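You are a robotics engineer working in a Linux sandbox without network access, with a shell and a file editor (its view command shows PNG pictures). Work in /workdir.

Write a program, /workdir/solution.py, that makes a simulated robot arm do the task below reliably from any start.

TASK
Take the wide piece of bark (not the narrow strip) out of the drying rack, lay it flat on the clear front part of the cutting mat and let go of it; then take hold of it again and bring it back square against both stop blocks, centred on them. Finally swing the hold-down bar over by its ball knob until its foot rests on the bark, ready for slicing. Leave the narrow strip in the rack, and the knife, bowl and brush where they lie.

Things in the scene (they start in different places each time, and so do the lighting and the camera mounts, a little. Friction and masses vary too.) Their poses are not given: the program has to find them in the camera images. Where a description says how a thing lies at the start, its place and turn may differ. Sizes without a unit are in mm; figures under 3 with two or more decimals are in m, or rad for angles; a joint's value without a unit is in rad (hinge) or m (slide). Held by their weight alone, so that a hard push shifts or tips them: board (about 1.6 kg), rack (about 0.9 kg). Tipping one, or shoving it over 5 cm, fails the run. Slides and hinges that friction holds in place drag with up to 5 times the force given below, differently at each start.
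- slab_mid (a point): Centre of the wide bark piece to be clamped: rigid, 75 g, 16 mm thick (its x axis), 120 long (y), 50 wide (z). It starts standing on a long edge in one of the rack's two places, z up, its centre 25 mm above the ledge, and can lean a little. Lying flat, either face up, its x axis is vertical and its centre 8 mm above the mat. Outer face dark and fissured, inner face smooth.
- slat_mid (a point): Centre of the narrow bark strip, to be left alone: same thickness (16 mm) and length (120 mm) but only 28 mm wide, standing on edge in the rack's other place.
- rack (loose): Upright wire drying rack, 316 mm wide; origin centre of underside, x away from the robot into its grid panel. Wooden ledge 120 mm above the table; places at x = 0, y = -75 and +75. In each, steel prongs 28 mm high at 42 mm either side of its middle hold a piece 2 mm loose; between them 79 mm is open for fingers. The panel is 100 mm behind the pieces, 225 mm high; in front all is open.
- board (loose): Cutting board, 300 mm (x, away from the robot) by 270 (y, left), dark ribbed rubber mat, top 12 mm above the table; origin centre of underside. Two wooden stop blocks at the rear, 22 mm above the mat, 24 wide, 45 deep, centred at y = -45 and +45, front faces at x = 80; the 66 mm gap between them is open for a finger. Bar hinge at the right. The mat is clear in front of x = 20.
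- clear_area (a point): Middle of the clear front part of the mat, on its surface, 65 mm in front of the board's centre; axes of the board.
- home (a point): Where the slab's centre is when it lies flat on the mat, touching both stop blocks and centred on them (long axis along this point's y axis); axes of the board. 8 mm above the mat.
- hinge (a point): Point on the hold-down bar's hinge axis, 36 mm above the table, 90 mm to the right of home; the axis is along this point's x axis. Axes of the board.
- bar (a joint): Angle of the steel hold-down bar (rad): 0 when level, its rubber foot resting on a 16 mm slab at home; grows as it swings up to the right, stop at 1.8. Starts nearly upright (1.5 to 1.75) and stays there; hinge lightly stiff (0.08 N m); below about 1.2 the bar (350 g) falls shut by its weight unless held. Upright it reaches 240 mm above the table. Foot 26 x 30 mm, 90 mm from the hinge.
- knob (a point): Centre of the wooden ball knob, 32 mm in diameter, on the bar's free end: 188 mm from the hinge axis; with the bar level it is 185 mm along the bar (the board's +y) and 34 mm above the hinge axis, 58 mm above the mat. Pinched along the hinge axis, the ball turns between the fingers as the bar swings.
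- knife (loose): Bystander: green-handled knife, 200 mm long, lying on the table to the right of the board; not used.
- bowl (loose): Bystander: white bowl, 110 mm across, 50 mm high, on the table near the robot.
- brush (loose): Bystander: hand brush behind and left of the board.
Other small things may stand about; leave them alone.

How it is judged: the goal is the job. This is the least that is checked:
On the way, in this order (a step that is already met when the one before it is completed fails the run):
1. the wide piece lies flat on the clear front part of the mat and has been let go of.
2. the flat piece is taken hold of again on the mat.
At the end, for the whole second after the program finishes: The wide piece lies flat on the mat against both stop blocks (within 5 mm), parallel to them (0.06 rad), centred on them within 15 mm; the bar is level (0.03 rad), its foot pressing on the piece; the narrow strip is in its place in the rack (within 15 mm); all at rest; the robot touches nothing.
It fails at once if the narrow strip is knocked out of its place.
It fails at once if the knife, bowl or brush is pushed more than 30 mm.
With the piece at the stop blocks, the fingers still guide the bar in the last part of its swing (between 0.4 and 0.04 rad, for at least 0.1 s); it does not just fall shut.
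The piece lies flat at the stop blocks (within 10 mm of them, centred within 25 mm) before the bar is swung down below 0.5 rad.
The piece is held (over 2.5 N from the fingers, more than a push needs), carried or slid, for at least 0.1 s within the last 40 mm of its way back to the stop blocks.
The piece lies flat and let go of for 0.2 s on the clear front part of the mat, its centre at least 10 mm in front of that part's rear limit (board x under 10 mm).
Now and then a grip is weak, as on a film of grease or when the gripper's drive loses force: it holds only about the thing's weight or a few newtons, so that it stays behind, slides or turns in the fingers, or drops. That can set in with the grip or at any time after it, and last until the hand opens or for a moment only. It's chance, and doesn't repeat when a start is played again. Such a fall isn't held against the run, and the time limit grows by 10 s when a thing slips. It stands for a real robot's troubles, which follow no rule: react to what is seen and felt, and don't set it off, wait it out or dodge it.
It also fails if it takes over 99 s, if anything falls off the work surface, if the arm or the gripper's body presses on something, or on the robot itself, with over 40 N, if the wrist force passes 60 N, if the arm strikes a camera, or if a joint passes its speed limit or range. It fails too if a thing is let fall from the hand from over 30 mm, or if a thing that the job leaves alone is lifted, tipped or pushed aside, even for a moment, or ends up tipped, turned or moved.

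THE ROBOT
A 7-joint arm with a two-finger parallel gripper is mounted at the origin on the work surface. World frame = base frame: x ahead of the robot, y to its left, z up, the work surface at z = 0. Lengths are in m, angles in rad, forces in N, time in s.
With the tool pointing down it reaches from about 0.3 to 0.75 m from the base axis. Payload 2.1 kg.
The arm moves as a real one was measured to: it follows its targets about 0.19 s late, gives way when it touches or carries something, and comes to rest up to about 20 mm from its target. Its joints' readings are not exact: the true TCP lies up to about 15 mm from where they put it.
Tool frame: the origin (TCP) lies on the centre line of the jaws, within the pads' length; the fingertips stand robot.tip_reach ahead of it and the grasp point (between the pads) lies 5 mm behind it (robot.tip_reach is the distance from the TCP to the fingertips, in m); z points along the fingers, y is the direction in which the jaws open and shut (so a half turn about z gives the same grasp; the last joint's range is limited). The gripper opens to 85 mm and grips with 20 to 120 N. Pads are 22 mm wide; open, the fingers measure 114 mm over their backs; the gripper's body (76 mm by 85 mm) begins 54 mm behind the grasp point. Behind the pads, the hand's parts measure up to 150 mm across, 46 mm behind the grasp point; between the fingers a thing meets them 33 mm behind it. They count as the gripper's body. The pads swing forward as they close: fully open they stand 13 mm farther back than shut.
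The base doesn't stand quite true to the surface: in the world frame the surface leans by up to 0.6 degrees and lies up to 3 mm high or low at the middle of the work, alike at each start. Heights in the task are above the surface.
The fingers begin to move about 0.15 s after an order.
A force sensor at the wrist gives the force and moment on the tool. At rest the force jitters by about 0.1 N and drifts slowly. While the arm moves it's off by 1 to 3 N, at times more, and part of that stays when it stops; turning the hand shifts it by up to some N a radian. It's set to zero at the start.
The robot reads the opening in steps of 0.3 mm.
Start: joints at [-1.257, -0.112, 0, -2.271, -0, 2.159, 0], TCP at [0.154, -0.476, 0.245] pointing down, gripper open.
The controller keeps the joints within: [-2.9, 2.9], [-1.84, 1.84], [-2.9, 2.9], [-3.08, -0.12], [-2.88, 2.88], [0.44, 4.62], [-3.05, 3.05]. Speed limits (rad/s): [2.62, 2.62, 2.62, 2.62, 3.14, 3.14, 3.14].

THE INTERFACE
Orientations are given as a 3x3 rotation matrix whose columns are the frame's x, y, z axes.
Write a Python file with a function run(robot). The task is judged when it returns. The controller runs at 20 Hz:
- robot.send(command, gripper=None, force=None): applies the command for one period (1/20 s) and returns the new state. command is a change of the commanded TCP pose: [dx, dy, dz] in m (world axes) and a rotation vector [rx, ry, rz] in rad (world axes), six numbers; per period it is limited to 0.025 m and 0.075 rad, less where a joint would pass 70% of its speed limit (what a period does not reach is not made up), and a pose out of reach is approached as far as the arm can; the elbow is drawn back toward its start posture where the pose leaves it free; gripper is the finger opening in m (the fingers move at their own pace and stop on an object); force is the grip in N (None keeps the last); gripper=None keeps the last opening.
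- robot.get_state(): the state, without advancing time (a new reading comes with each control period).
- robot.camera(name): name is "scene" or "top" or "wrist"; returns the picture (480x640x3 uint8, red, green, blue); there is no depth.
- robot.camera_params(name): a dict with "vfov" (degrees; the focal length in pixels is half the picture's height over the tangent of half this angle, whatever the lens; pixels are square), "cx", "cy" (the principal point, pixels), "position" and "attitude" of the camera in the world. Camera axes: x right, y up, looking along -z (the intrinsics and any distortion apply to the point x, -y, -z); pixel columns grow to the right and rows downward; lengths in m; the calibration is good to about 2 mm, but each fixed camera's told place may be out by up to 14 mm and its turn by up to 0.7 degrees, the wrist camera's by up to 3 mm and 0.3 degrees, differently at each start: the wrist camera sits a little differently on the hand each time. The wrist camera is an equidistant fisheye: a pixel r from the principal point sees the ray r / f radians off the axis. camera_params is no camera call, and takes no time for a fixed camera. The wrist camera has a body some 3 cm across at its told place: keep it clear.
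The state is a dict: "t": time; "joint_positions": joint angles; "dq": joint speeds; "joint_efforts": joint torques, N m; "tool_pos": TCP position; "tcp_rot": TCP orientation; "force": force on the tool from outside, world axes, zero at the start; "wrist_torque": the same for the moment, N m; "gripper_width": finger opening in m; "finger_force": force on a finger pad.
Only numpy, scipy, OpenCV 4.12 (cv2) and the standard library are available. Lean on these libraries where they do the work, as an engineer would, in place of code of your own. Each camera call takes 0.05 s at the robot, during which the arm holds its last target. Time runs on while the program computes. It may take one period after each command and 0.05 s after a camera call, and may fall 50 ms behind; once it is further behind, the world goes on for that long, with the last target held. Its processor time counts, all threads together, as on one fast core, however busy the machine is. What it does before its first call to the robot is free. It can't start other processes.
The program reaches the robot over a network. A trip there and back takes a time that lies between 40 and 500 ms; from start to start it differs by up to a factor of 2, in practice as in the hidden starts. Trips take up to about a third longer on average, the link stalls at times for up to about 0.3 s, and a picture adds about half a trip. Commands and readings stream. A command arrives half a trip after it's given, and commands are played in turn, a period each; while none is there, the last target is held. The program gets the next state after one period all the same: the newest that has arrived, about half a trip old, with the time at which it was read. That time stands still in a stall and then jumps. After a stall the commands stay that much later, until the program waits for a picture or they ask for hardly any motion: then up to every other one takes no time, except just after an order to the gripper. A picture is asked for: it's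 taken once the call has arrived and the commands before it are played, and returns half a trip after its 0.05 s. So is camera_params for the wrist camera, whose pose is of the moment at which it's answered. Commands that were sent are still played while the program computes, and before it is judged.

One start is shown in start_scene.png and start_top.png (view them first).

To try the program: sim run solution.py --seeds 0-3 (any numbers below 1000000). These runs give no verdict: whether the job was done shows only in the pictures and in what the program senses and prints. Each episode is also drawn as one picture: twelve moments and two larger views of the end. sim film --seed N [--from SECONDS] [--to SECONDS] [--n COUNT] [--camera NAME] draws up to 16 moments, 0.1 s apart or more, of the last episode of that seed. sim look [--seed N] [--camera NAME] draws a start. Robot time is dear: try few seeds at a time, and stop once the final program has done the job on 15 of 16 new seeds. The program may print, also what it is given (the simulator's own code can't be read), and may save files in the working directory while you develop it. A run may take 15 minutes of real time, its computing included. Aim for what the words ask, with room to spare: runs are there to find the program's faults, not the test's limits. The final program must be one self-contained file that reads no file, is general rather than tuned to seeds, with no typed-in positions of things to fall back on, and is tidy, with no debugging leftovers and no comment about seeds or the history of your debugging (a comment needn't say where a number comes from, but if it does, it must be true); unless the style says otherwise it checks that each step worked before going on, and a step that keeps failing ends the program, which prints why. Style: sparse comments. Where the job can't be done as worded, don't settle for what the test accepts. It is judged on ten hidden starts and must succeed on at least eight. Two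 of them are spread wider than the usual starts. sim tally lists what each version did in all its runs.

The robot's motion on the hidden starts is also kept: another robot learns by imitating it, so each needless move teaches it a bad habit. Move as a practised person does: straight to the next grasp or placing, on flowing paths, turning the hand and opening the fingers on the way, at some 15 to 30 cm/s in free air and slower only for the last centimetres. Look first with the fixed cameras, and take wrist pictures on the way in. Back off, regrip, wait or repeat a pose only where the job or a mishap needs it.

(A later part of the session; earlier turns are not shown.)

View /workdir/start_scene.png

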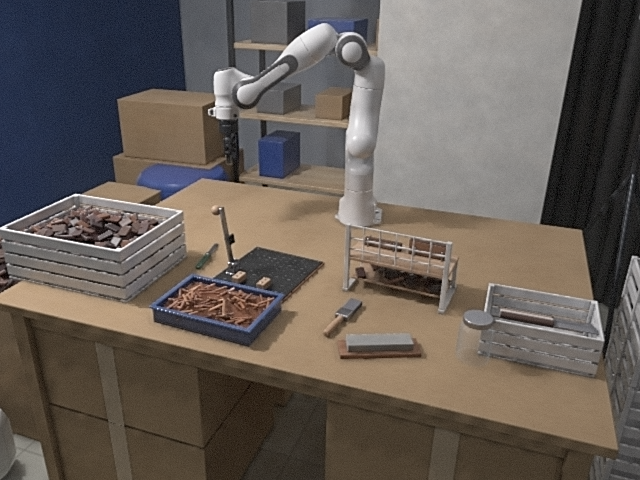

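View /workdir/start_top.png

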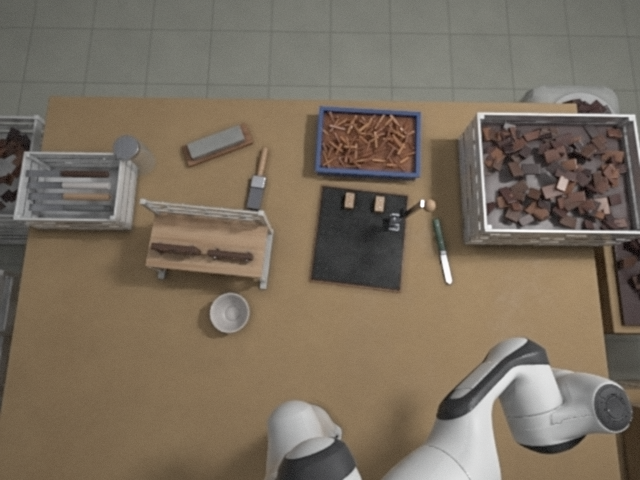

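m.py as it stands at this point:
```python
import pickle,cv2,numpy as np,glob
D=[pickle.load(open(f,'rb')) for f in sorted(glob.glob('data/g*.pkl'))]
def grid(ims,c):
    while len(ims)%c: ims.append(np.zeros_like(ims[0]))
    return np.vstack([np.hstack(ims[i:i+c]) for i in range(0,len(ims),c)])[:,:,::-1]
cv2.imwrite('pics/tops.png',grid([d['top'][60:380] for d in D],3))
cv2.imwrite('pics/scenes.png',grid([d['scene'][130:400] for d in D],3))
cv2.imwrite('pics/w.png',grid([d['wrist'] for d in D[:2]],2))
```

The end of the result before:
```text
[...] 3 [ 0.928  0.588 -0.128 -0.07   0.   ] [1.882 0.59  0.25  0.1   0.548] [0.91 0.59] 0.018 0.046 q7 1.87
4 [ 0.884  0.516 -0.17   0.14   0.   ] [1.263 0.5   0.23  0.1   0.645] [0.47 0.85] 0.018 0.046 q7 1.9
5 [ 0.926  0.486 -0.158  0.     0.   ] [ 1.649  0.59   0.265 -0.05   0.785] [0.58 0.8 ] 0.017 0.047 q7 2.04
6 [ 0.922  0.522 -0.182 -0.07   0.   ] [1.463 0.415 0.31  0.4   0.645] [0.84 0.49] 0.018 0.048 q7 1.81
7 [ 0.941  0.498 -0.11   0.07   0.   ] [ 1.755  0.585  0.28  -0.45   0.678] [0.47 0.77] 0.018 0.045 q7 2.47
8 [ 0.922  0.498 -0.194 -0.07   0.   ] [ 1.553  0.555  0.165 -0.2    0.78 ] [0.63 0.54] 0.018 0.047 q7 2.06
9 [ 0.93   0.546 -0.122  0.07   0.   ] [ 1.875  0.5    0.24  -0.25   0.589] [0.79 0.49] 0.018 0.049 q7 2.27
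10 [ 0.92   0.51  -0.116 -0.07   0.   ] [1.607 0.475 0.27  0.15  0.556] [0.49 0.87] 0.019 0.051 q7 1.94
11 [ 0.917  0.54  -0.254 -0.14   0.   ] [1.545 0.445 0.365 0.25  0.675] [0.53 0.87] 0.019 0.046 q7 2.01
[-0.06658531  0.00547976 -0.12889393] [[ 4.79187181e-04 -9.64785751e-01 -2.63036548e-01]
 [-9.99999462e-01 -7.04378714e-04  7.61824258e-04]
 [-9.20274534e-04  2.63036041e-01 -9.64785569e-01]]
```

```bash
cd /workdir; cat > rec.txt <<'E'

import pickle as _pk, glob as _gl, traceback as _tb
class _Rec:
    def __init__(s,r): s.r=r; s.log=[]; s.pics=[]; s.tip_reach=r.tip_reach; s.notes=[]
    def send(s,c,gripper=None,force=None):
        st=s.r.send(c,gripper=gripper,force=force); s.log.append((np.array(c),gripper,st)); return st
    def get_state(s): return s.r.get_state()
    def camera(s,n):
        a=s.r.get_state(); im=s.r.camera(n); s.pics.append(dict(name=n,im=im,before=a,after=s.r.get_state(),i=len(s.log))); return im
    def camera_params(s,n):
        p=s.r.camera_params(n); s.notes.append((n,p,s.r.get_state())); return p
_run=run
def run(robot):
    r=_Rec(robot)
    try: _run(r)
    except Exception: print(_tb.format_exc())
    n='data/r%03d.pkl'%len(_gl.glob('data/r*.pkl')); print('saved',n)
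    _pk.dump(dict(log=r.log,pics=r.pics,notes=r.notes,dbg=globals().get('DBG')),open(n,'wb'))
E
cat > ex_body.py <<'E'
def down(a): return rot_z(a)@np.array([[0,-1,0],[-1,0,0],[0,0,-1.]])
def run(robot):
    top=View(robot.camera('top'),robot.camera_params('top')); robot.camera('scene'); robot.camera_params('scene');robot.camera_params('wrist')
    b=board0(top); r=rack0(top)
    s=robot.get_state(); C=[s['tool_pos'].copy(),s['tcp_rot'].copy()]
    def go(ps,R,T,g=None):
        ps=np.array([C[0]]+list(ps)); R0=C[1]; rv=Rot.from_matrix(R@R0.T).as_rotvec(); n=int(T*20)
        for k in range(1,n+1):
            u=k/n; u=u*u*(3-2*u); q=ps
            while len(q)>1: q=q[:-1]*(1-u)+q[1:]*u
            Rk=Rot.from_rotvec(rv*u).as_matrix()@R0
            robot.send(np.r_[q[0]-C[0],Rot.from_matrix(Rk@C[1].T).as_rotvec()],gripper=g); C[0]=q[0];C[1]=Rk
    def wait(T):
        for k in range(int(T*20)): robot.send(np.zeros(6))
    def pic(): robot.camera('wrist'); robot.camera_params('wrist')
    Rr=rot_z(r[3]); pr=np.array([r[1],r[2],0]); Rb=rot_z(b[3]); pb=np.array([b[1],b[2],0])
    go([[.3,-.3,.4],pr+Rr@[0,-.2,.35],pr+Rr@[0,-.075,.27]],down(r[3]),3.6,.05)
    robot.camera('wrist'); wait(.8); pic()
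    go([pr+Rr@[0,-.075,.22]],down(r[3]),.6); wait(.8); pic()
    go([pr+Rr@[0,.075,.26]],down(r[3]),.9); wait(.8); pic()
    go([pr+Rr@[0,-.2,.35],pb+Rb@[-.065,0,.3],pb+Rb@[-.065,0,.10]],down(b[3]),2.8,.08); wait(.8); pic()
    go([pb+Rb@[-.065,0,.08]],Rb@Rot.from_rotvec([0,-.8,0]).as_matrix()@down(0),1.2,.0); wait(.8); pic()
    go([pb+Rb@[-.065,0,.04]],down(b[3]),1.2); wait(.5)
    for k in range(120):
        s=robot.send([0,0,-.001,0,0,0]); C[0]=C[0]+[0,0,-.001]
        if s['force'][2]>12: break
    wait(.6)
    go([pb+Rb@[-.065,0,.3],pb+Rb@[0,0,.33],pb+Rb@[.055,-.13,.29]],Rb@Rot.from_rotvec([.25,0,0]).as_matrix()@down(0),2.2,.07); wait(.8); pic()
E
cat vis.py ex_body.py rec.txt > ex.py; sim run ex.py --seeds 0; ls pics
```

```text
seed 0: ran (25.35 s, 0.05 s of it while the program computed)
  peaks (forces smoothed over 0.04 s; joint_speed as a share of its limit): {'wrist_N': 25.96, 'joint_speed': 0.71}
  printed:
    saved data/r000.pkl
seed 0 drawn, picture: /workdir/pics/film_13_0.png
1 run
film_13_0.png
look_1.png
r.png
scenes.png
tops.png
w.png
z.png
```

```bash
cd /workdir; cat > a1.py <<'E'
import pickle,numpy as np,cv2
from m import grid as gg
from scipy.spatial.transform import Rotation as Rot
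np.set_printoptions(precision=1,suppress=True,linewidth=200)
d=pickle.load(open('data/r000.pkl','rb'))
cv2.imwrite('pics/w.png',gg([p['im'] for p in d['pics'] if p['name']=='wrist'],3))
s0=d['pics'][0]['before'];c=s0['tool_pos'].copy();R=s0['tcp_rot']
for i,(u,g,s) in enumerate(d['log']):
    c=c+u[:3];R=Rot.from_rotvec(u[3:]).as_matrix()@R
    if i%3==0 or 315<i<380: print(i,'%.2f'%s['t'],c*1e3,(s['tool_pos']-c)*1e3,Rot.from_matrix(s['tcp_rot']@R.T).as_rotvec()*57.3,s['force'],'%.1f %.1f'%(s['gripper_width']*1e3,s['finger_force']))
for p in d['pics']: print(p['name'],p['i'],p['before']['t'],p['after']['t'])
for n,p,s in d['notes']: print(n,s['t'],s['tcp_rot'].T@(p['position']-s['tool_pos'])*1e3)
E
python3 a1.py
```

View /workdir/pics/w.png

View /workdir/pics/film_13_0.png

```text
0 0.60 [ 154.2 -474.   243.7] [-0.2 -0.3 -0.3] [-0. -0. -0.] [-0.  -0.2  0.1] 85.4 0.0
3 0.78 [ 157.9 -469.6  247.5] [-3.9 -4.7 -4.1] [ 0.  0. -0.] [-0.1 -0.  -0.1] 85.4 0.0
6 0.92 [ 165.7 -459.9  255.4] [-11.8 -14.4 -12. ] [ 0.   0.  -0.1] [ 0.1  0.  -0.1] 75.3 0.0
9 1.05 [ 177.6 -444.6  266.4] [-23.  -29.4 -23. ] [ 0.   0.  -0.2] [-0.5 -0.1 -0. ] 56.6 0.0
12 1.23 [ 193.4 -423.6  279.3] [-31.6 -47.9 -33.3] [-0.2 -0.   0.4] [-0.3 -0.5 -0.6] 49.9 0.0
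15 1.37 [ 212.9 -396.3  293.2] [-39.7 -65.7 -38.9] [-0.2  0.1  0.6] [-0.9  1.1 -1.1] 49.9 0.0
18 1.52 [ 235.6 -362.8  306.8] [-44.4 -79.9 -38.2] [-0.1  0.1  0.7] [-1.3  0.2  0.1] 49.9 0.0
21 1.65 [ 261.2 -323.2  319.3] [-52.8 -98.3 -37.7] [-0.1  0.1  0.7] [-0.3  0.4  1.1] 49.9 0.0
24 1.82 [ 288.9 -278.   329.9] [ -54.3 -107.9  -31.2] [ 0.  -0.   0.7] [-1.  -0.1 -1. ] 49.9 0.0
27 1.95 [ 317.9 -228.1  338. ] [ -59.9 -123.3  -26.8] [ 0.1 -0.1  0.7] [ 1.1 -0.5 -0.6] 49.9 0.0
30 2.09 [ 347.4 -174.7  343.2] [ -62.4 -134.6  -20.4] [ 0.1 -0.1  0.7] [-0.5 -0.2 -0. ] 49.9 0.0
33 2.25 [ 376.2 -119.3  345.5] [ -60.2 -137.3  -12.2] [ 0.1 -0.2  0.7] [ 0.2 -0.4  1.4] 49.9 0.0
36 2.42 [403.4 -63.4 344.9] [ -54.9 -132.7   -4.3] [-0.2 -0.3  0.7] [0.  0.2 0.4] 49.9 0.0
39 2.56 [428.   -8.8 341.6] [ -54.4 -133.7    0.1] [-0.4 -0.4  0.7] [-0.6 -0.1  1. ] 49.9 0.0
42 2.72 [449.3  43.  336.1] [ -53.3 -125.2    3.5] [-0.8 -0.2  0.6] [ 0.3  2.1 -2. ] 49.9 0.0
45 2.88 [466.7  90.5 328.7] [ -52.2 -114.9   10.2] [-1.5 -0.   0.5] [-0.2 -0.6 -0.1] 49.9 0.0
48 3.02 [479.8 132.8 320.1] [ -47.2 -105.2   15.9] [-1.7 -0.2  0.4] [-0.8 -1.3  2.3] 49.9 0.0
51 3.17 [488.7 169.1 310.9] [-39.2 -92.2  18.3] [-1.1 -0.4  0.3] [-0.9  0.1 -1.1] 49.9 0.0
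54 3.33 [493.8 199.  301.5] [-30.7 -80.5  19.1] [-1.  -0.3  0.3] [ 0.9 -1.1 -0.6] 49.9 0.0
57 3.48 [495.6 222.6 292.6] [-22.2 -68.2  18.8] [-1.  -0.2  0.4] [-0.4  0.7 -0.8] 49.9 0.0
60 3.60 [495.1 240.4 284.7] [-15.7 -60.3  19. ] [-0.9 -0.1  0.4] [-1.3  0.5 -1.4] 49.9 0.0
63 3.77 [493.2 252.9 278.1] [ -9.4 -44.3  15.2] [-0.7  0.2  0.5] [-0.3 -0.2  0.2] 49.9 0.0
66 3.90 [491.1 261.  273.3] [ -6.6 -33.4  12.1] [-0.6  0.3  0.6] [-0.4 -0.1 -1.2] 49.9 0.0
69 4.07 [489.5 265.1 270.5] [ -6.2 -20.6   6.6] [-0.4  0.6  0.8] [-0.7  0.1  0.8] 49.9 0.0
72 4.47 [489.2 265.9 270. ] [-9.2 -5.5 -2.6] [-0.2  0.9  0.9] [-0.7  0.6 -0.5] 49.9 0.0
75 4.62 [489.2 265.9 270. ] [-9.2 -5.4 -2.8] [-0.2  0.9  0.9] [-0.9 -0.1 -0.1] 49.9 0.0
78 4.78 [489.2 265.9 270. ] [-8.8 -5.8 -2.6] [-0.2  0.8  0.9] [-1.  -0.2 -0.1] 49.9 0.0
81 4.92 [489.2 265.9 270. ] [-8.5 -6.  -2.6] [-0.2  0.8  0.8] [-0.9  0.  -0.2] 49.9 0.0
84 5.07 [489.2 265.9 270. ] [-8.5 -6.1 -2.6] [-0.2  0.8  0.8] [-0.9 -0.  -0.3] 49.9 0.0
87 5.23 [489.2 265.9 270. ] [-8.5 -6.  -2.7] [-0.2  0.8  0.8] [-0.9 -0.1 -0. ] 49.9 0.0
90 5.76 [489.2 265.9 262.2] [-8.5 -5.9  5. ] [-0.3  0.8  0.9] [-0.8  0.  -0.3] 49.9 0.0
93 5.91 [489.2 265.9 245. ] [-8.4 -5.9 22.1] [-0.3  0.8  0.8] [-0.9 -0.   0. ] 49.9 0.0
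96 6.07 [489.2 265.9 227.8] [-6.7 -4.6 36.1] [-0.   0.7  0.9] [-0.9  0.7  1.1] 49.9 0.0
99 6.22 [489.2 265.9 220. ] [-4.4 -3.3 31.5] [0.1 0.7 0.9] [-1.  -1.2  1. ] 49.9 0.0
102 6.34 [489.2 265.9 220. ] [-3.9 -3.  15.7] [0.2 0.9 0.9] [-1.3 -0.2  0.1] 49.9 0.0
105 6.49 [489.2 265.9 220. ] [-4.2 -2.8  0.9] [0.2 1.3 0.9] [-1.4  0.2 -1.6] 49.9 0.0
108 6.64 [489.2 265.9 220. ] [-3.9 -2.6 -2.8] [0.2 1.4 0.9] [-0.8 -0.   0.1] 49.9 0.0
111 6.81 [489.2 265.9 220. ] [-3.7 -2.3 -3. ] [0.1 1.3 0.9] [-0.8  0.1 -0.1] 49.9 0.0
114 6.97 [489.2 265.9 220. ] [-3.5 -2.3 -3.2] [0.  1.3 0.9] [-1.1  0.3 -0.1] 49.9 0.0
117 7.47 [487.2 270.7 221.4] [-1.2 -7.4 -5.1] [-0.2  1.2  0.9] [-0.8  0.3 -0.3] 49.9 0.0
120 7.60 [478.2 292.  227.5] [  7.8 -28.7 -11.3] [-0.2  1.2  0.9] [-0.8  0.1 -0.1] 49.9 0.0
123 7.78 [464.8 323.5 236.7] [ 19.  -56.3 -20.5] [-0.2  1.2  1. ] [-0.3 -0.7 -0.4] 49.9 0.0
126 7.89 [450.4 357.6 246.6] [ 28.3 -77.8 -28.5] [-0.1  1.   1. ] [ 0.3 -0.3 -0. ] 49.9 0.0
129 8.07 [438.2 386.6 255. ] [ 26.7 -69.2 -26.9] [0.4 0.1 1. ] [-0.4  1.  -0.8] 49.9 0.0
132 8.21 [431.3 402.8 259.6] [ 18.  -54.3 -20.6] [ 0.7 -0.2  1. ] [-2.6  1.5  0.6] 49.9 0.0
135 8.37 [430.8 404.1 260. ] [  2.4 -24.8  -8.7] [ 0.8 -0.4  1.1] [-1.9 -0.7  0. ] 49.9 0.0
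138 8.52 [430.8 404.1 260. ] [-5.9 -6.8 -2.7] [ 0.9 -0.4  1.1] [-1.8  1.6  0.3] 49.9 0.0
141 8.66 [430.8 404.1 260. ] [-7.  -1.5 -2.4] [ 0.9 -0.2  1.1] [-1.1 -0.1 -0.4] 49.9 0.0
144 8.82 [430.8 404.1 260. ] [-4.5 -2.9 -4. ] [ 0.8 -0.1  0.9] [-0.9  0.4 -0.7] 49.9 0.0
147 8.97 [430.8 404.1 260. ] [-3.  -4.  -4.7] [ 0.7 -0.1  0.7] [-0.8 -0.3  0. ] 49.9 0.0
150 9.57 [431.1 403.4 260.3] [-3.  -3.  -4.9] [ 0.5 -0.3  0.8] [-0.8  0.1 -0.1] 49.9 0.0
153 9.72 [435.3 392.9 263.8] [-7.2  7.4 -8.5] [ 0.5 -0.3  1.2] [-1.   0.1 -0.2] 49.9 0.0
156 9.88 [443.5 370.7 270.8] [-14.4  28.5 -15.5] [ 0.5 -0.3  1.9] [-1.4  0.3 -0.1] 60.5 0.0
159 10.03 [453.7 337.3 279.8] [-19.   54.7 -24.2] [ 0.2 -0.3  2.3] [-0.7  2.2 -1.2] 79.8 0.0
162 10.18 [464.  293.6 289. ] [-18.8  82.4 -30.1] [-0.2 -0.3  2.4] [-1.2  2.1 -0.9] 80.1 0.0
165 10.31 [472.6 240.8 296.9] [-15.2 112.8 -29.9] [-0.6 -0.4  3.2] [-0.8  0.5 -0.5] 80.1 0.0
168 10.47 [478.5 180.8 302. ] [ -4.6 129.1 -22.8] [-1.  -0.6  3.7] [ 0.9  2.1 -0.4] 80.1 0.0
171 10.62 [480.8 116.  302.8] [  6.2 136.8 -13.1] [-1.3 -0.6  4. ] [ 1.8 -0.4  0.1] 80.1 0.0
174 10.78 [479.6  49.5 298.6] [ 14.7 142.   -2. ] [-1.3 -0.4  4.2] [-1.1 -1.1  1. ] 80.1 0.0
177 10.92 [475.4 -15.4 288.8] [ 20.9 145.3  10.3] [-0.8 -0.1  4.4] [ 2.5 -0.9 -0.1] 80.1 0.0
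180 11.08 [469.1 -75.4 273.4] [ 22.4 130.1  22.9] [-0.3  0.6  4. ] [ 1.3 -1.2 -1.3] 80.1 0.0
183 11.22 [ 461.9 -127.8  252.9] [ 21.4 119.4  36. ] [-0.1  1.1  4. ] [1.4 0.4 0.5] 80.1 0.0
186 11.37 [ 454.9 -170.4  228.4] [ 20.2 106.   48.3] [0.1 1.1 4. ] [ 1.5 -1.6 -0.2] 80.1 0.0
189 11.51 [ 448.9 -202.5  201.3] [15.9 89.9 60. ] [0.4 0.7 4. ] [ 1.9 -1.  -1.7] 80.1 0.0
192 11.67 [ 444.4 -224.1  173.6] [ 9.7 64.9 65.8] [0.3 0.3 3.6] [ 1.6 -2.4  1.3] 80.1 0.0
195 11.82 [ 441.5 -236.8  147.4] [ 3.9 40.5 64.8] [-0.3  0.4  3.2] [ 0.2 -2.2  0.8] 80.1 0.0
198 11.98 [ 440.2 -242.8  125. ] [ 0.2 22.9 57.5] [-0.4  0.6  2.6] [ 2.9 -1.7  0.2] 80.1 0.0
201 12.12 [ 439.7 -244.7  108.7] [-1.9 12.4 49.4] [-0.4  0.7  2. ] [ 2.9 -1.8  0.1] 80.1 0.0
204 12.28 [ 439.6 -244.9  100.6] [-4.   3.3 30.5] [-0.5  0.9  0.9] [ 2.6 -1.  -0.9] 80.1 0.0
207 12.42 [ 439.6 -244.9  100. ] [-4.4  0.7 14.3] [-0.6  1.1  0.1] [ 1.7 -0.2 -0.7] 80.1 0.0
210 12.57 [ 439.6 -244.9  100. ] [-4.1  0.4  2. ] [-0.6  1.3 -0.3] [ 2.9 -0.5 -0.7] 80.1 0.0
213 12.72 [ 439.6 -244.9  100. ] [-4.   0.6 -1.3] [-0.6  1.4 -0.2] [ 2.6 -1.1 -0.7] 80.1 0.0
216 12.87 [ 439.6 -244.9  100. ] [-3.7  0.5 -1.5] [-0.5  1.3 -0.3] [ 2.7 -1.2 -0. ] 80.1 0.0
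219 13.03 [ 439.6 -244.9  100. ] [-3.6  0.6 -1.9] [-0.4  1.2 -0.4] [ 2.9 -1.3  0. ] 80.1 0.0
222 13.56 [ 439.6 -244.9   99.9] [-3.2  1.3 -2.5] [-0.   1.3 -0.4] [ 2.5 -1.3  0. ] 80.1 0.0
225 13.71 [ 439.6 -244.9   98.5] [-3.2  1.3 -1.1] [ 0.4  4.4 -0.4] [ 2.5 -1.3  0. ] 80.1 0.0
228 13.85 [ 439.6 -244.9   95.9] [-1.3  0.3  1.9] [ 1.1  9.9 -0.4] [ 2.5 -1.   0.4] 70.9 0.0
231 14.01 [ 439.6 -244.9   92.5] [ 4.8 -2.6  2.8] [ 1.5 14.6 -0.8] [ 3.2 -1.4  1.1] 47.7 0.0
234 14.16 [ 439.6 -244.9   88.8] [ 9.7 -2.2  0.6] [ 2.7 17.1 -0.9] [ 3.5 -0.5  0.7] 24.3 0.0
237 14.29 [ 439.6 -244.9   85.2] [ 9.5  0.2 -0.3] [ 4.  19.1 -0.8] [ 2.9 -0.9  1. ] 4.2 0.0
240 14.46 [ 439.6 -244.9   82.2] [5.8 2.  0.3] [ 4.4 20.6 -0.7] [ 2.7 -1.4  0.7] 0.0 0.0
243 14.61 [ 439.6 -244.9   80.4] [1.  3.2 1.7] [ 4.5 21.2 -0.6] [ 3.  -1.6  1.7] 0.0 0.0
246 14.76 [ 439.6 -244.9   80. ] [-3.6  4.1  1.9] [ 4.1 18.8 -0.5] [ 2.8 -1.3  1.6] 0.0 0.0
249 14.91 [ 439.6 -244.9   80. ] [-7.1  1.3  2.7] [ 2.8 16.  -0.6] [ 1.7 -1.4  0.9] 0.0 0.0
252 15.05 [ 439.6 -244.9   80. ] [-6.5 -0.2  3.6] [ 2.3 15.  -0.3] [ 2.3 -1.5  1.9] 0.0 0.0
255 15.20 [ 439.6 -244.9   80. ] [-4.6 -0.3  4.7] [ 2.2 14.7 -0.1] [ 2.6 -1.4  1.7] 0.0 0.0
258 15.36 [ 439.6 -244.9   80. ] [-4.3 -1.   5. ] [ 2.3 14.6 -0.1] [ 2.8 -1.4  1.5] 0.0 0.0
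261 15.50 [ 439.6 -244.9   80. ] [-4.5 -1.7  5. ] [ 2.3 14.6 -0.2] [ 2.7 -1.4  1.7] 0.0 0.0
264 16.01 [ 439.6 -244.9   78.3] [-4.3 -1.6  6.7] [ 1.9 12.7 -0.1] [ 2.7 -1.   1.6] 0.0 0.0
267 16.18 [ 439.6 -244.9   73.8] [-4.3 -1.6 11.2] [ 1.2  7.5 -0.1] [ 2.3 -1.   1.5] 0.0 0.0
270 16.33 [ 439.6 -244.9   67.3] [-1.4 -4.5 18.8] [0.  1.3 1.1] [ 2.2 -1.   1.5] 0.0 0.0
273 16.49 [ 439.6 -244.9   60. ] [ 3.2 -6.6 25.2] [-0.1 -3.9  1.8] [ 2.6 -1.   1.6] 0.0 0.0
276 16.65 [ 439.6 -244.9   52.7] [ 5.  -7.  29.5] [-0.9 -8.4  1.9] [ 2.4 -1.   1.4] 0.0 0.0
279 16.80 [ 439.6 -244.9   46.3] [ 6.  -6.6 32.1] [ -1.5 -11.4   2. ] [ 3.3 -1.1  1.4] 0.0 0.0
282 16.95 [ 439.6 -244.9   41.7] [ 1.3  0.1 30.1] [ -0.6 -10.4   2. ] [ 2.5 -1.7  0.5] 0.0 0.0
285 17.10 [ 439.6 -244.9   40. ] [-1.4  4.2 27.5] [ 0.6 -5.9  1.6] [ 3.3 -0.8  1.2] 0.0 0.0
288 17.25 [ 439.6 -244.9   40. ] [-0.2  3.7 23.7] [ 1.4 -1.   1.3] [ 2.7 -1.2  0.7] 0.0 0.0
291 17.40 [ 439.6 -244.9   40. ] [ 2.4  1.2 19. ] [1.6 1.4 1. ] [ 2.7 -1.2 -0.2] 0.0 0.0
294 17.54 [ 439.6 -244.9   40. ] [ 3.1 -0.5 15.6] [1.5 2.1 1. ] [ 2.8 -0.9 -0.6] 0.0 0.0
297 17.68 [ 439.6 -244.9   38. ] [ 2.7 -0.9 16.6] [1.4 2.4 1. ] [ 2.  -0.8 -0.3] 0.0 0.0
300 17.84 [ 439.6 -244.9   35. ] [ 2.8 -0.8 19.5] [1.3 2.5 1. ] [ 2.5 -0.7 -0.2] 0.0 0.0
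303 17.99 [ 439.6 -244.9   32. ] [ 2.6 -0.6 22. ] [1.4 2.5 1. ] [ 2.5 -0.8 -0. ] 0.0 0.0
306 18.15 [ 439.6 -244.9   29. ] [ 1.8 -0.2 23.3] [1.5 2.7 1. ] [ 2.5 -1.1 -0.2] 0.0 0.0
309 18.28 [ 439.6 -244.9   26. ] [ 0.6  0.4 24. ] [1.7 2.9 1. ] [ 3.  -1.2 -0.2] 0.0 0.0
312 18.38 [ 439.6 -244.9   23. ] [-0.   0.8 25.3] [1.8 3.1 1. ] [ 2.8 -0.9  0.5] 0.0 0.0
315 18.58 [ 439.6 -244.9   20. ] [-1.   1.4 24.5] [2.  3.4 0.9] [ 2.5 -0.9  0.2] 0.0 0.0
316 18.63 [ 439.6 -244.9   19. ] [-1.2  1.5 24.7] [2.  3.5 0.9] [ 2.5 -0.8 -0.6] 0.0 0.0
317 18.69 [ 439.6 -244.9   18. ] [-1.4  1.5 24.9] [2.1 3.5 0.9] [ 2.4 -0.9 -0.2] 0.0 0.0
318 18.73 [ 439.6 -244.9   17. ] [-1.5  1.6 25.3] [2.1 3.6 0.9] [ 2.6 -0.9  0.1] 0.0 0.0
319 18.80 [ 439.6 -244.9   16. ] [-1.7  1.7 25.4] [2.1 3.7 0.9] [ 2.5 -0.6 -0.1] 0.0 0.0
320 18.85 [ 439.6 -244.9   15. ] [-1.9  1.8 25.7] [2.2 3.7 0.9] [ 2.5 -0.8 -0.1] 0.0 0.0
321 18.88 [ 439.6 -244.9   14. ] [-1.9  1.8 26.2] [2.2 3.7 0.9] [ 3.  -0.9  0.1] 0.0 0.0
322 18.92 [ 439.6 -244.9   13. ] [-1.9  1.8 26.6] [2.2 3.7 0.9] [ 3.  -1.  -0.1] 0.0 0.0
323 18.98 [ 439.6 -244.9   12. ] [-2.   1.8 26.6] [2.2 3.8 0.9] [ 2.4 -1.3 -0.3] 0.0 0.0
324 19.01 [ 439.6 -244.9   11. ] [-2.   1.8 27. ] [2.2 3.8 0.9] [ 2.5 -1.4 -0.4] 0.0 0.0
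325 19.09 [ 439.6 -244.9   10. ] [-2.1  1.8 26.3] [2.2 3.8 0.9] [ 2.5 -1.5 -0.4] 0.0 0.0
326 19.15 [ 439.6 -244.9    9. ] [-2.1  1.8 26.1] [2.2 3.8 0.9] [ 2.6 -1.3  0.1] 0.0 0.0
327 19.19 [ 439.6 -244.9    8. ] [-2.1  1.8 26.2] [2.2 3.8 0.9] [ 2.2 -0.8  0.1] 0.0 0.0
328 19.23 [ 439.6 -244.9    7. ] [-2.2  1.8 26.4] [2.2 3.8 0.9] [ 2.2 -0.6  0.3] 0.0 0.0
329 19.30 [ 439.6 -244.9    6. ] [-2.2  1.7 26. ] [2.2 3.8 0.9] [ 2.1 -1.  -0.1] 0.0 0.0
330 19.34 [ 439.6 -244.9    5. ] [-2.2  1.7 26.2] [2.2 3.8 0.9] [ 2.4 -1.2 -0.7] 0.0 0.0
331 19.39 [ 439.6 -244.9    4. ] [-2.2  1.7 26.2] [2.2 3.8 0.9] [ 2.4 -1.  -0.4] 0.0 0.0
332 19.43 [ 439.6 -244.9    3. ] [-2.2  1.7 26.4] [2.2 3.8 0.9] [ 2.  -0.3  4.1] -0.0 2.5
333 19.48 [ 439.6 -244.9    2. ] [-2.   1.6 27.3] [2.2 3.8 0.9] [-0.2  0.6  5.7] -0.0 2.8
334 19.53 [ 439.6 -244.9    1. ] [-2.   1.6 28.2] [2.2 3.8 0.9] [-0.2  0.6  6.8] -0.0 3.4
335 19.57 [ 439.6 -244.9    0. ] [-2.   1.6 29.2] [2.2 3.8 0.9] [0.1 0.7 7.6] -0.0 3.9
336 19.65 [ 439.6 -244.9   -1. ] [-2.   1.6 30.1] [2.2 3.8 0.9] [-0.3  0.8  8.8] -0.0 4.4
337 19.70 [ 439.6 -244.9   -2. ] [-2.   1.6 31.1] [2.2 3.8 0.9] [-0.4  0.9  9.2] -0.0 4.8
338 19.73 [ 439.6 -244.9   -3. ] [-2.   1.6 32.1] [2.2 3.8 0.9] [-0.6  0.9 10.3] -0.0 5.1
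339 19.76 [ 439.6 -244.9   -4. ] [-2.   1.6 33.1] [2.2 3.8 0.9] [-0.7  1.  10.3] -0.0 5.3
340 19.83 [ 439.6 -244.9   -5. ] [-2.   1.6 34. ] [2.2 3.8 0.9] [-1.   1.2 11.6] -0.0 5.8
341 19.88 [ 439.6 -244.9   -6. ] [-2.   1.6 35. ] [2.2 3.8 0.9] [-1.4  1.1 12.3] -0.0 6.2
342 19.94 [ 439.6 -244.9   -6. ] [-2.   1.6 34.9] [2.3 3.8 0.9] [-1.5  1.4 13.3] -0.0 6.7
343 19.98 [ 439.6 -244.9   -6. ] [-2.   1.6 34.9] [2.3 3.8 0.9] [-1.8  1.3 13.9] -0.0 7.0
344 20.03 [ 439.6 -244.9   -6. ] [-2.   1.6 34.9] [2.3 3.8 0.9] [-1.7  1.5 14.7] -0.0 7.4
345 20.07 [ 439.6 -244.9   -6. ] [-2.   1.6 34.9] [2.3 3.8 0.9] [-1.9  1.7 15.3] -0.0 7.7
346 20.13 [ 439.6 -244.9   -6. ] [-2.   1.6 34.8] [2.3 3.8 0.9] [-2.2  1.8 16.3] -0.0 8.1
347 20.18 [ 439.6 -244.9   -6. ] [-2.   1.6 34.8] [2.3 3.8 0.9] [-2.   1.8 17. ] -0.0 8.4
348 20.25 [ 439.6 -244.9   -6. ] [-2.   1.6 34.8] [2.3 3.8 0.9] [-2.7  2.2 17.6] -0.0 8.8
349 20.28 [ 439.6 -244.9   -6. ] [-2.   1.6 34.8] [2.3 3.8 0.9] [-3.  2. 18.] -0.0 9.0
350 20.33 [ 439.6 -244.9   -6. ] [-2.   1.6 34.8] [2.3 3.8 0.9] [-2.9  2.3 18. ] -0.0 9.0
351 20.39 [ 439.6 -244.9   -6. ] [-2.   1.6 34.8] [2.3 3.8 0.9] [-2.8  2.1 18.1] -0.0 9.0
352 20.44 [ 439.6 -244.9   -6. ] [-2.   1.6 34.8] [2.3 3.8 0.9] [-2.7  2.3 17.9] -0.0 9.0
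353 20.49 [ 439.6 -244.9   -6. ] [-2.   1.6 34.8] [2.3 3.8 0.9] [-3.   2.1 17.8] -0.0 9.0
354 20.55 [ 439.6 -244.9   -4.6] [-2.   1.6 33.4] [2.3 3.8 0.9] [-2.9  2.1 17.8] -0.0 9.0
355 20.60 [ 439.6 -244.9   -0.5] [-2.   1.6 29.3] [2.2 3.8 0.9] [-2.6  2.1 17.9] -0.0 9.0
356 20.63 [ 439.7 -244.9    6.1] [-2.   1.6 22.7] [2.1 3.8 0.9] [-2.7  2.1 17.8] -0.0 9.0
357 20.68 [ 439.7 -244.9   14.9] [-2.1  1.6 13.8] [2.  3.9 0.9] [-2.7  2.  18. ] -0.0 8.9
358 20.73 [ 439.9 -245.    25.8] [-2.2  1.6  3. ] [1.8 3.9 0.9] [-2.9  2.3 17.8] -0.0 8.9
359 20.78 [ 440.1 -245.    38.5] [-2.5  1.6 -9.7] [1.6 3.9 0.9] [-2.8  2.1 17.7] -0.0 8.9
360 20.85 [ 440.5 -245.1   52.6] [ -2.8   1.7 -23.7] [1.3 4.  0.9] [-5.   1.7 19. ] 0.6 9.3
361 20.90 [ 441.  -245.2   67.9] [ -5.6   1.9 -38.5] [1.2 4.3 0.9] [-9.7  3.6 17.2] 7.0 9.3
362 20.93 [ 441.8 -245.4   84. ] [ -7.8   1.9 -54.1] [0.9 4.5 0.9] [-5.   1.4  7.7] 12.0 4.3
363 20.96 [ 442.8 -245.7  100.9] [ -8.9   1.7 -70.6] [0.6 4.5 0.9] [-0.5 -0.2  4. ] 15.6 1.9
364 21.02 [ 444. -246.  118.] [ -9.1   0.9 -86.9] [0.2 4.4 0.8] [ 1.5 -0.7 -0.7] 25.7 0.0
365 21.09 [ 445.5 -246.6  135.3] [  -7.2    0.2 -101.4] [-0.3  4.1  0.9] [ 3.1 -1.2 -1.6] 35.7 0.0
366 21.15 [ 447.3 -247.2  152.4] [  -5.8    0.1 -113.1] [-0.7  3.9  0.9] [ 2.9 -0.5 -1.7] 44.4 0.0
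367 21.18 [ 449.4 -248.1  169.1] [  -6.3    0.7 -124.9] [-1.   4.   0.9] [ 2.6 -1.1 -1.9] 49.4 0.0
368 21.23 [ 451.8 -249.2  185.3] [  -6.6    1.5 -133.1] [-1.3  4.   1. ] [ 4.1 -1.6 -1.9] 55.5 0.0
369 21.28 [ 454.6 -250.6  200.7] [  -6.4    2.3 -133.7] [-1.4  4.   1. ] [ 2.6  0.7 -1.6] 64.2 0.0
370 21.31 [ 457.6 -252.3  215.3] [  -8.2    3.6 -140.7] [-1.7  4.1  1. ] [ 2.  -0.7 -2.5] 67.8 0.0
371 21.38 [ 460.9 -254.3  228.8] [  -7.9    4.3 -128.4] [-1.8  4.   0.9] [ 1.8 -0.2 -1.5] 70.0 0.0
372 21.43 [ 464.4 -256.7  241.3] [  -9.4    5.7 -121.8] [-2.   3.9  0.8] [ 2.3 -0.6  0.1] 70.0 0.0
373 21.48 [ 468.2 -259.5  252.7] [ -11.6    7.5 -113.4] [-2.2  3.9  0.8] [ 2.  -1.5 -0.2] 70.0 0.0
374 21.52 [ 472.2 -262.8  262.8] [ -14.4    9.8 -107. ] [-2.5  3.8  0.8] [ 0.8 -0.2  0.1] 70.0 0.0
375 21.59 [ 476.4 -266.5  271.8] [-17.   11.9 -90.4] [-2.7  3.7  0.7] [ 1.9 -0.   0.2] 70.0 0.0
376 21.65 [ 480.6 -270.7  279.5] [-20.   14.5 -77.1] [-2.9  3.7  0.6] [2.  0.9 0.9] 70.0 0.0
377 21.70 [ 485.  -275.4  286. ] [-23.   17.9 -67. ] [-3.2  3.7  0.5] [ 1.6 -1.4  1. ] 70.0 0.0
378 21.75 [ 489.4 -280.5  291.5] [-25.7  21.7 -57.1] [-3.3  3.6  0.4] [2.3 0.8 1. ] 70.0 0.0
379 21.80 [ 493.8 -286.2  295.8] [-27.8  25.7 -47.6] [-3.4  3.6  0.2] [ 2.4 -0.3  1.1] 70.0 0.0
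381 21.90 [ 502.5 -298.7  301.5] [-31.3  34.3 -29.6] [-3.6  3.6 -0.2] [ 2.2 -0.6  1.5] 70.0 0.0
384 22.04 [ 514.5 -320.1  304. ] [-35.1  47.8  -5.6] [-3.7  3.4 -0.3] [ 2.2 -0.5  2. ] 70.0 0.0
387 22.15 [ 524.8 -342.9  301.7] [-37.3  61.   10.1] [-3.9  3.4 -0.3] [ 2.5 -0.4  0.5] 70.0 0.0
390 22.15 [ 532.6 -364.3  297.1] [-45.1  82.4  14.7] [-4.8  3.5 -0.3] [ 2.5 -0.4  0.5] 70.0 0.0
393 22.49 [ 537.7 -381.1  292.7] [-23.2  53.5  25.5] [-2.5  3.6 -0.3] [ 2.  -1.8  1.2] 70.0 0.0
396 22.63 [ 540.2 -389.8  290.2] [-18.3  45.9  22.8] [-2.   3.9 -0.2] [ 1.6 -1.6  1.1] 70.0 0.0
399 22.80 [ 540.3 -390.4  290. ] [-10.5  25.9  19. ] [-1.1  4.  -0.2] [ 2.5 -0.8  0.7] 70.0 0.0
402 22.93 [ 540.3 -390.4  290. ] [-5.6 10.2 15. ] [-0.6  4.1 -0.2] [1.9 0.1 1.6] 70.0 0.0
405 23.09 [ 540.3 -390.4  290. ] [-1.4 -1.7 10.1] [-0.1  4.2 -0.2] [ 2.3 -1.6  1.1] 70.0 0.0
408 23.24 [ 540.3 -390.4  290. ] [ 1.7 -4.4  8.6] [ 0.1  4.1 -0.1] [ 2.3 -1.2  1.2] 70.0 0.0
411 23.39 [ 540.3 -390.4  290. ] [ 3.9 -3.5 10.2] [0.3 3.8 0.2] [ 2.5 -0.9  1.1] 70.0 0.0
top 0 0.0 0.1583
scene 0 0.1583 0.4
wrist 72 4.175 4.425
wrist 88 5.2333 5.4917
wrist 116 7.0167 7.25
wrist 150 9.0583 9.35
wrist 222 13.125 13.3917
wrist 262 15.5 15.7667
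wrist 414 23.475 23.8667
top 0.1583 [ -409.5  -251.4 -1018. ]
scene 0.4 [ -390.9 -2109.1  -650.9]
wrist 0.525 [ -66.6    5.5 -128.9]
wrist 5.6083 [ -66.6    5.5 -128.9]
wrist 7.3667 [ -66.6    5.5 -128.9]
wrist 9.5333 [ -66.6    5.5 -128.9]
wrist 13.5 [ -66.6    5.5 -128.9]
wrist 15.8917 [ -66.6    5.5 -128.9]
wrist 23.975 [ -66.6    5.5 -128.9]
```

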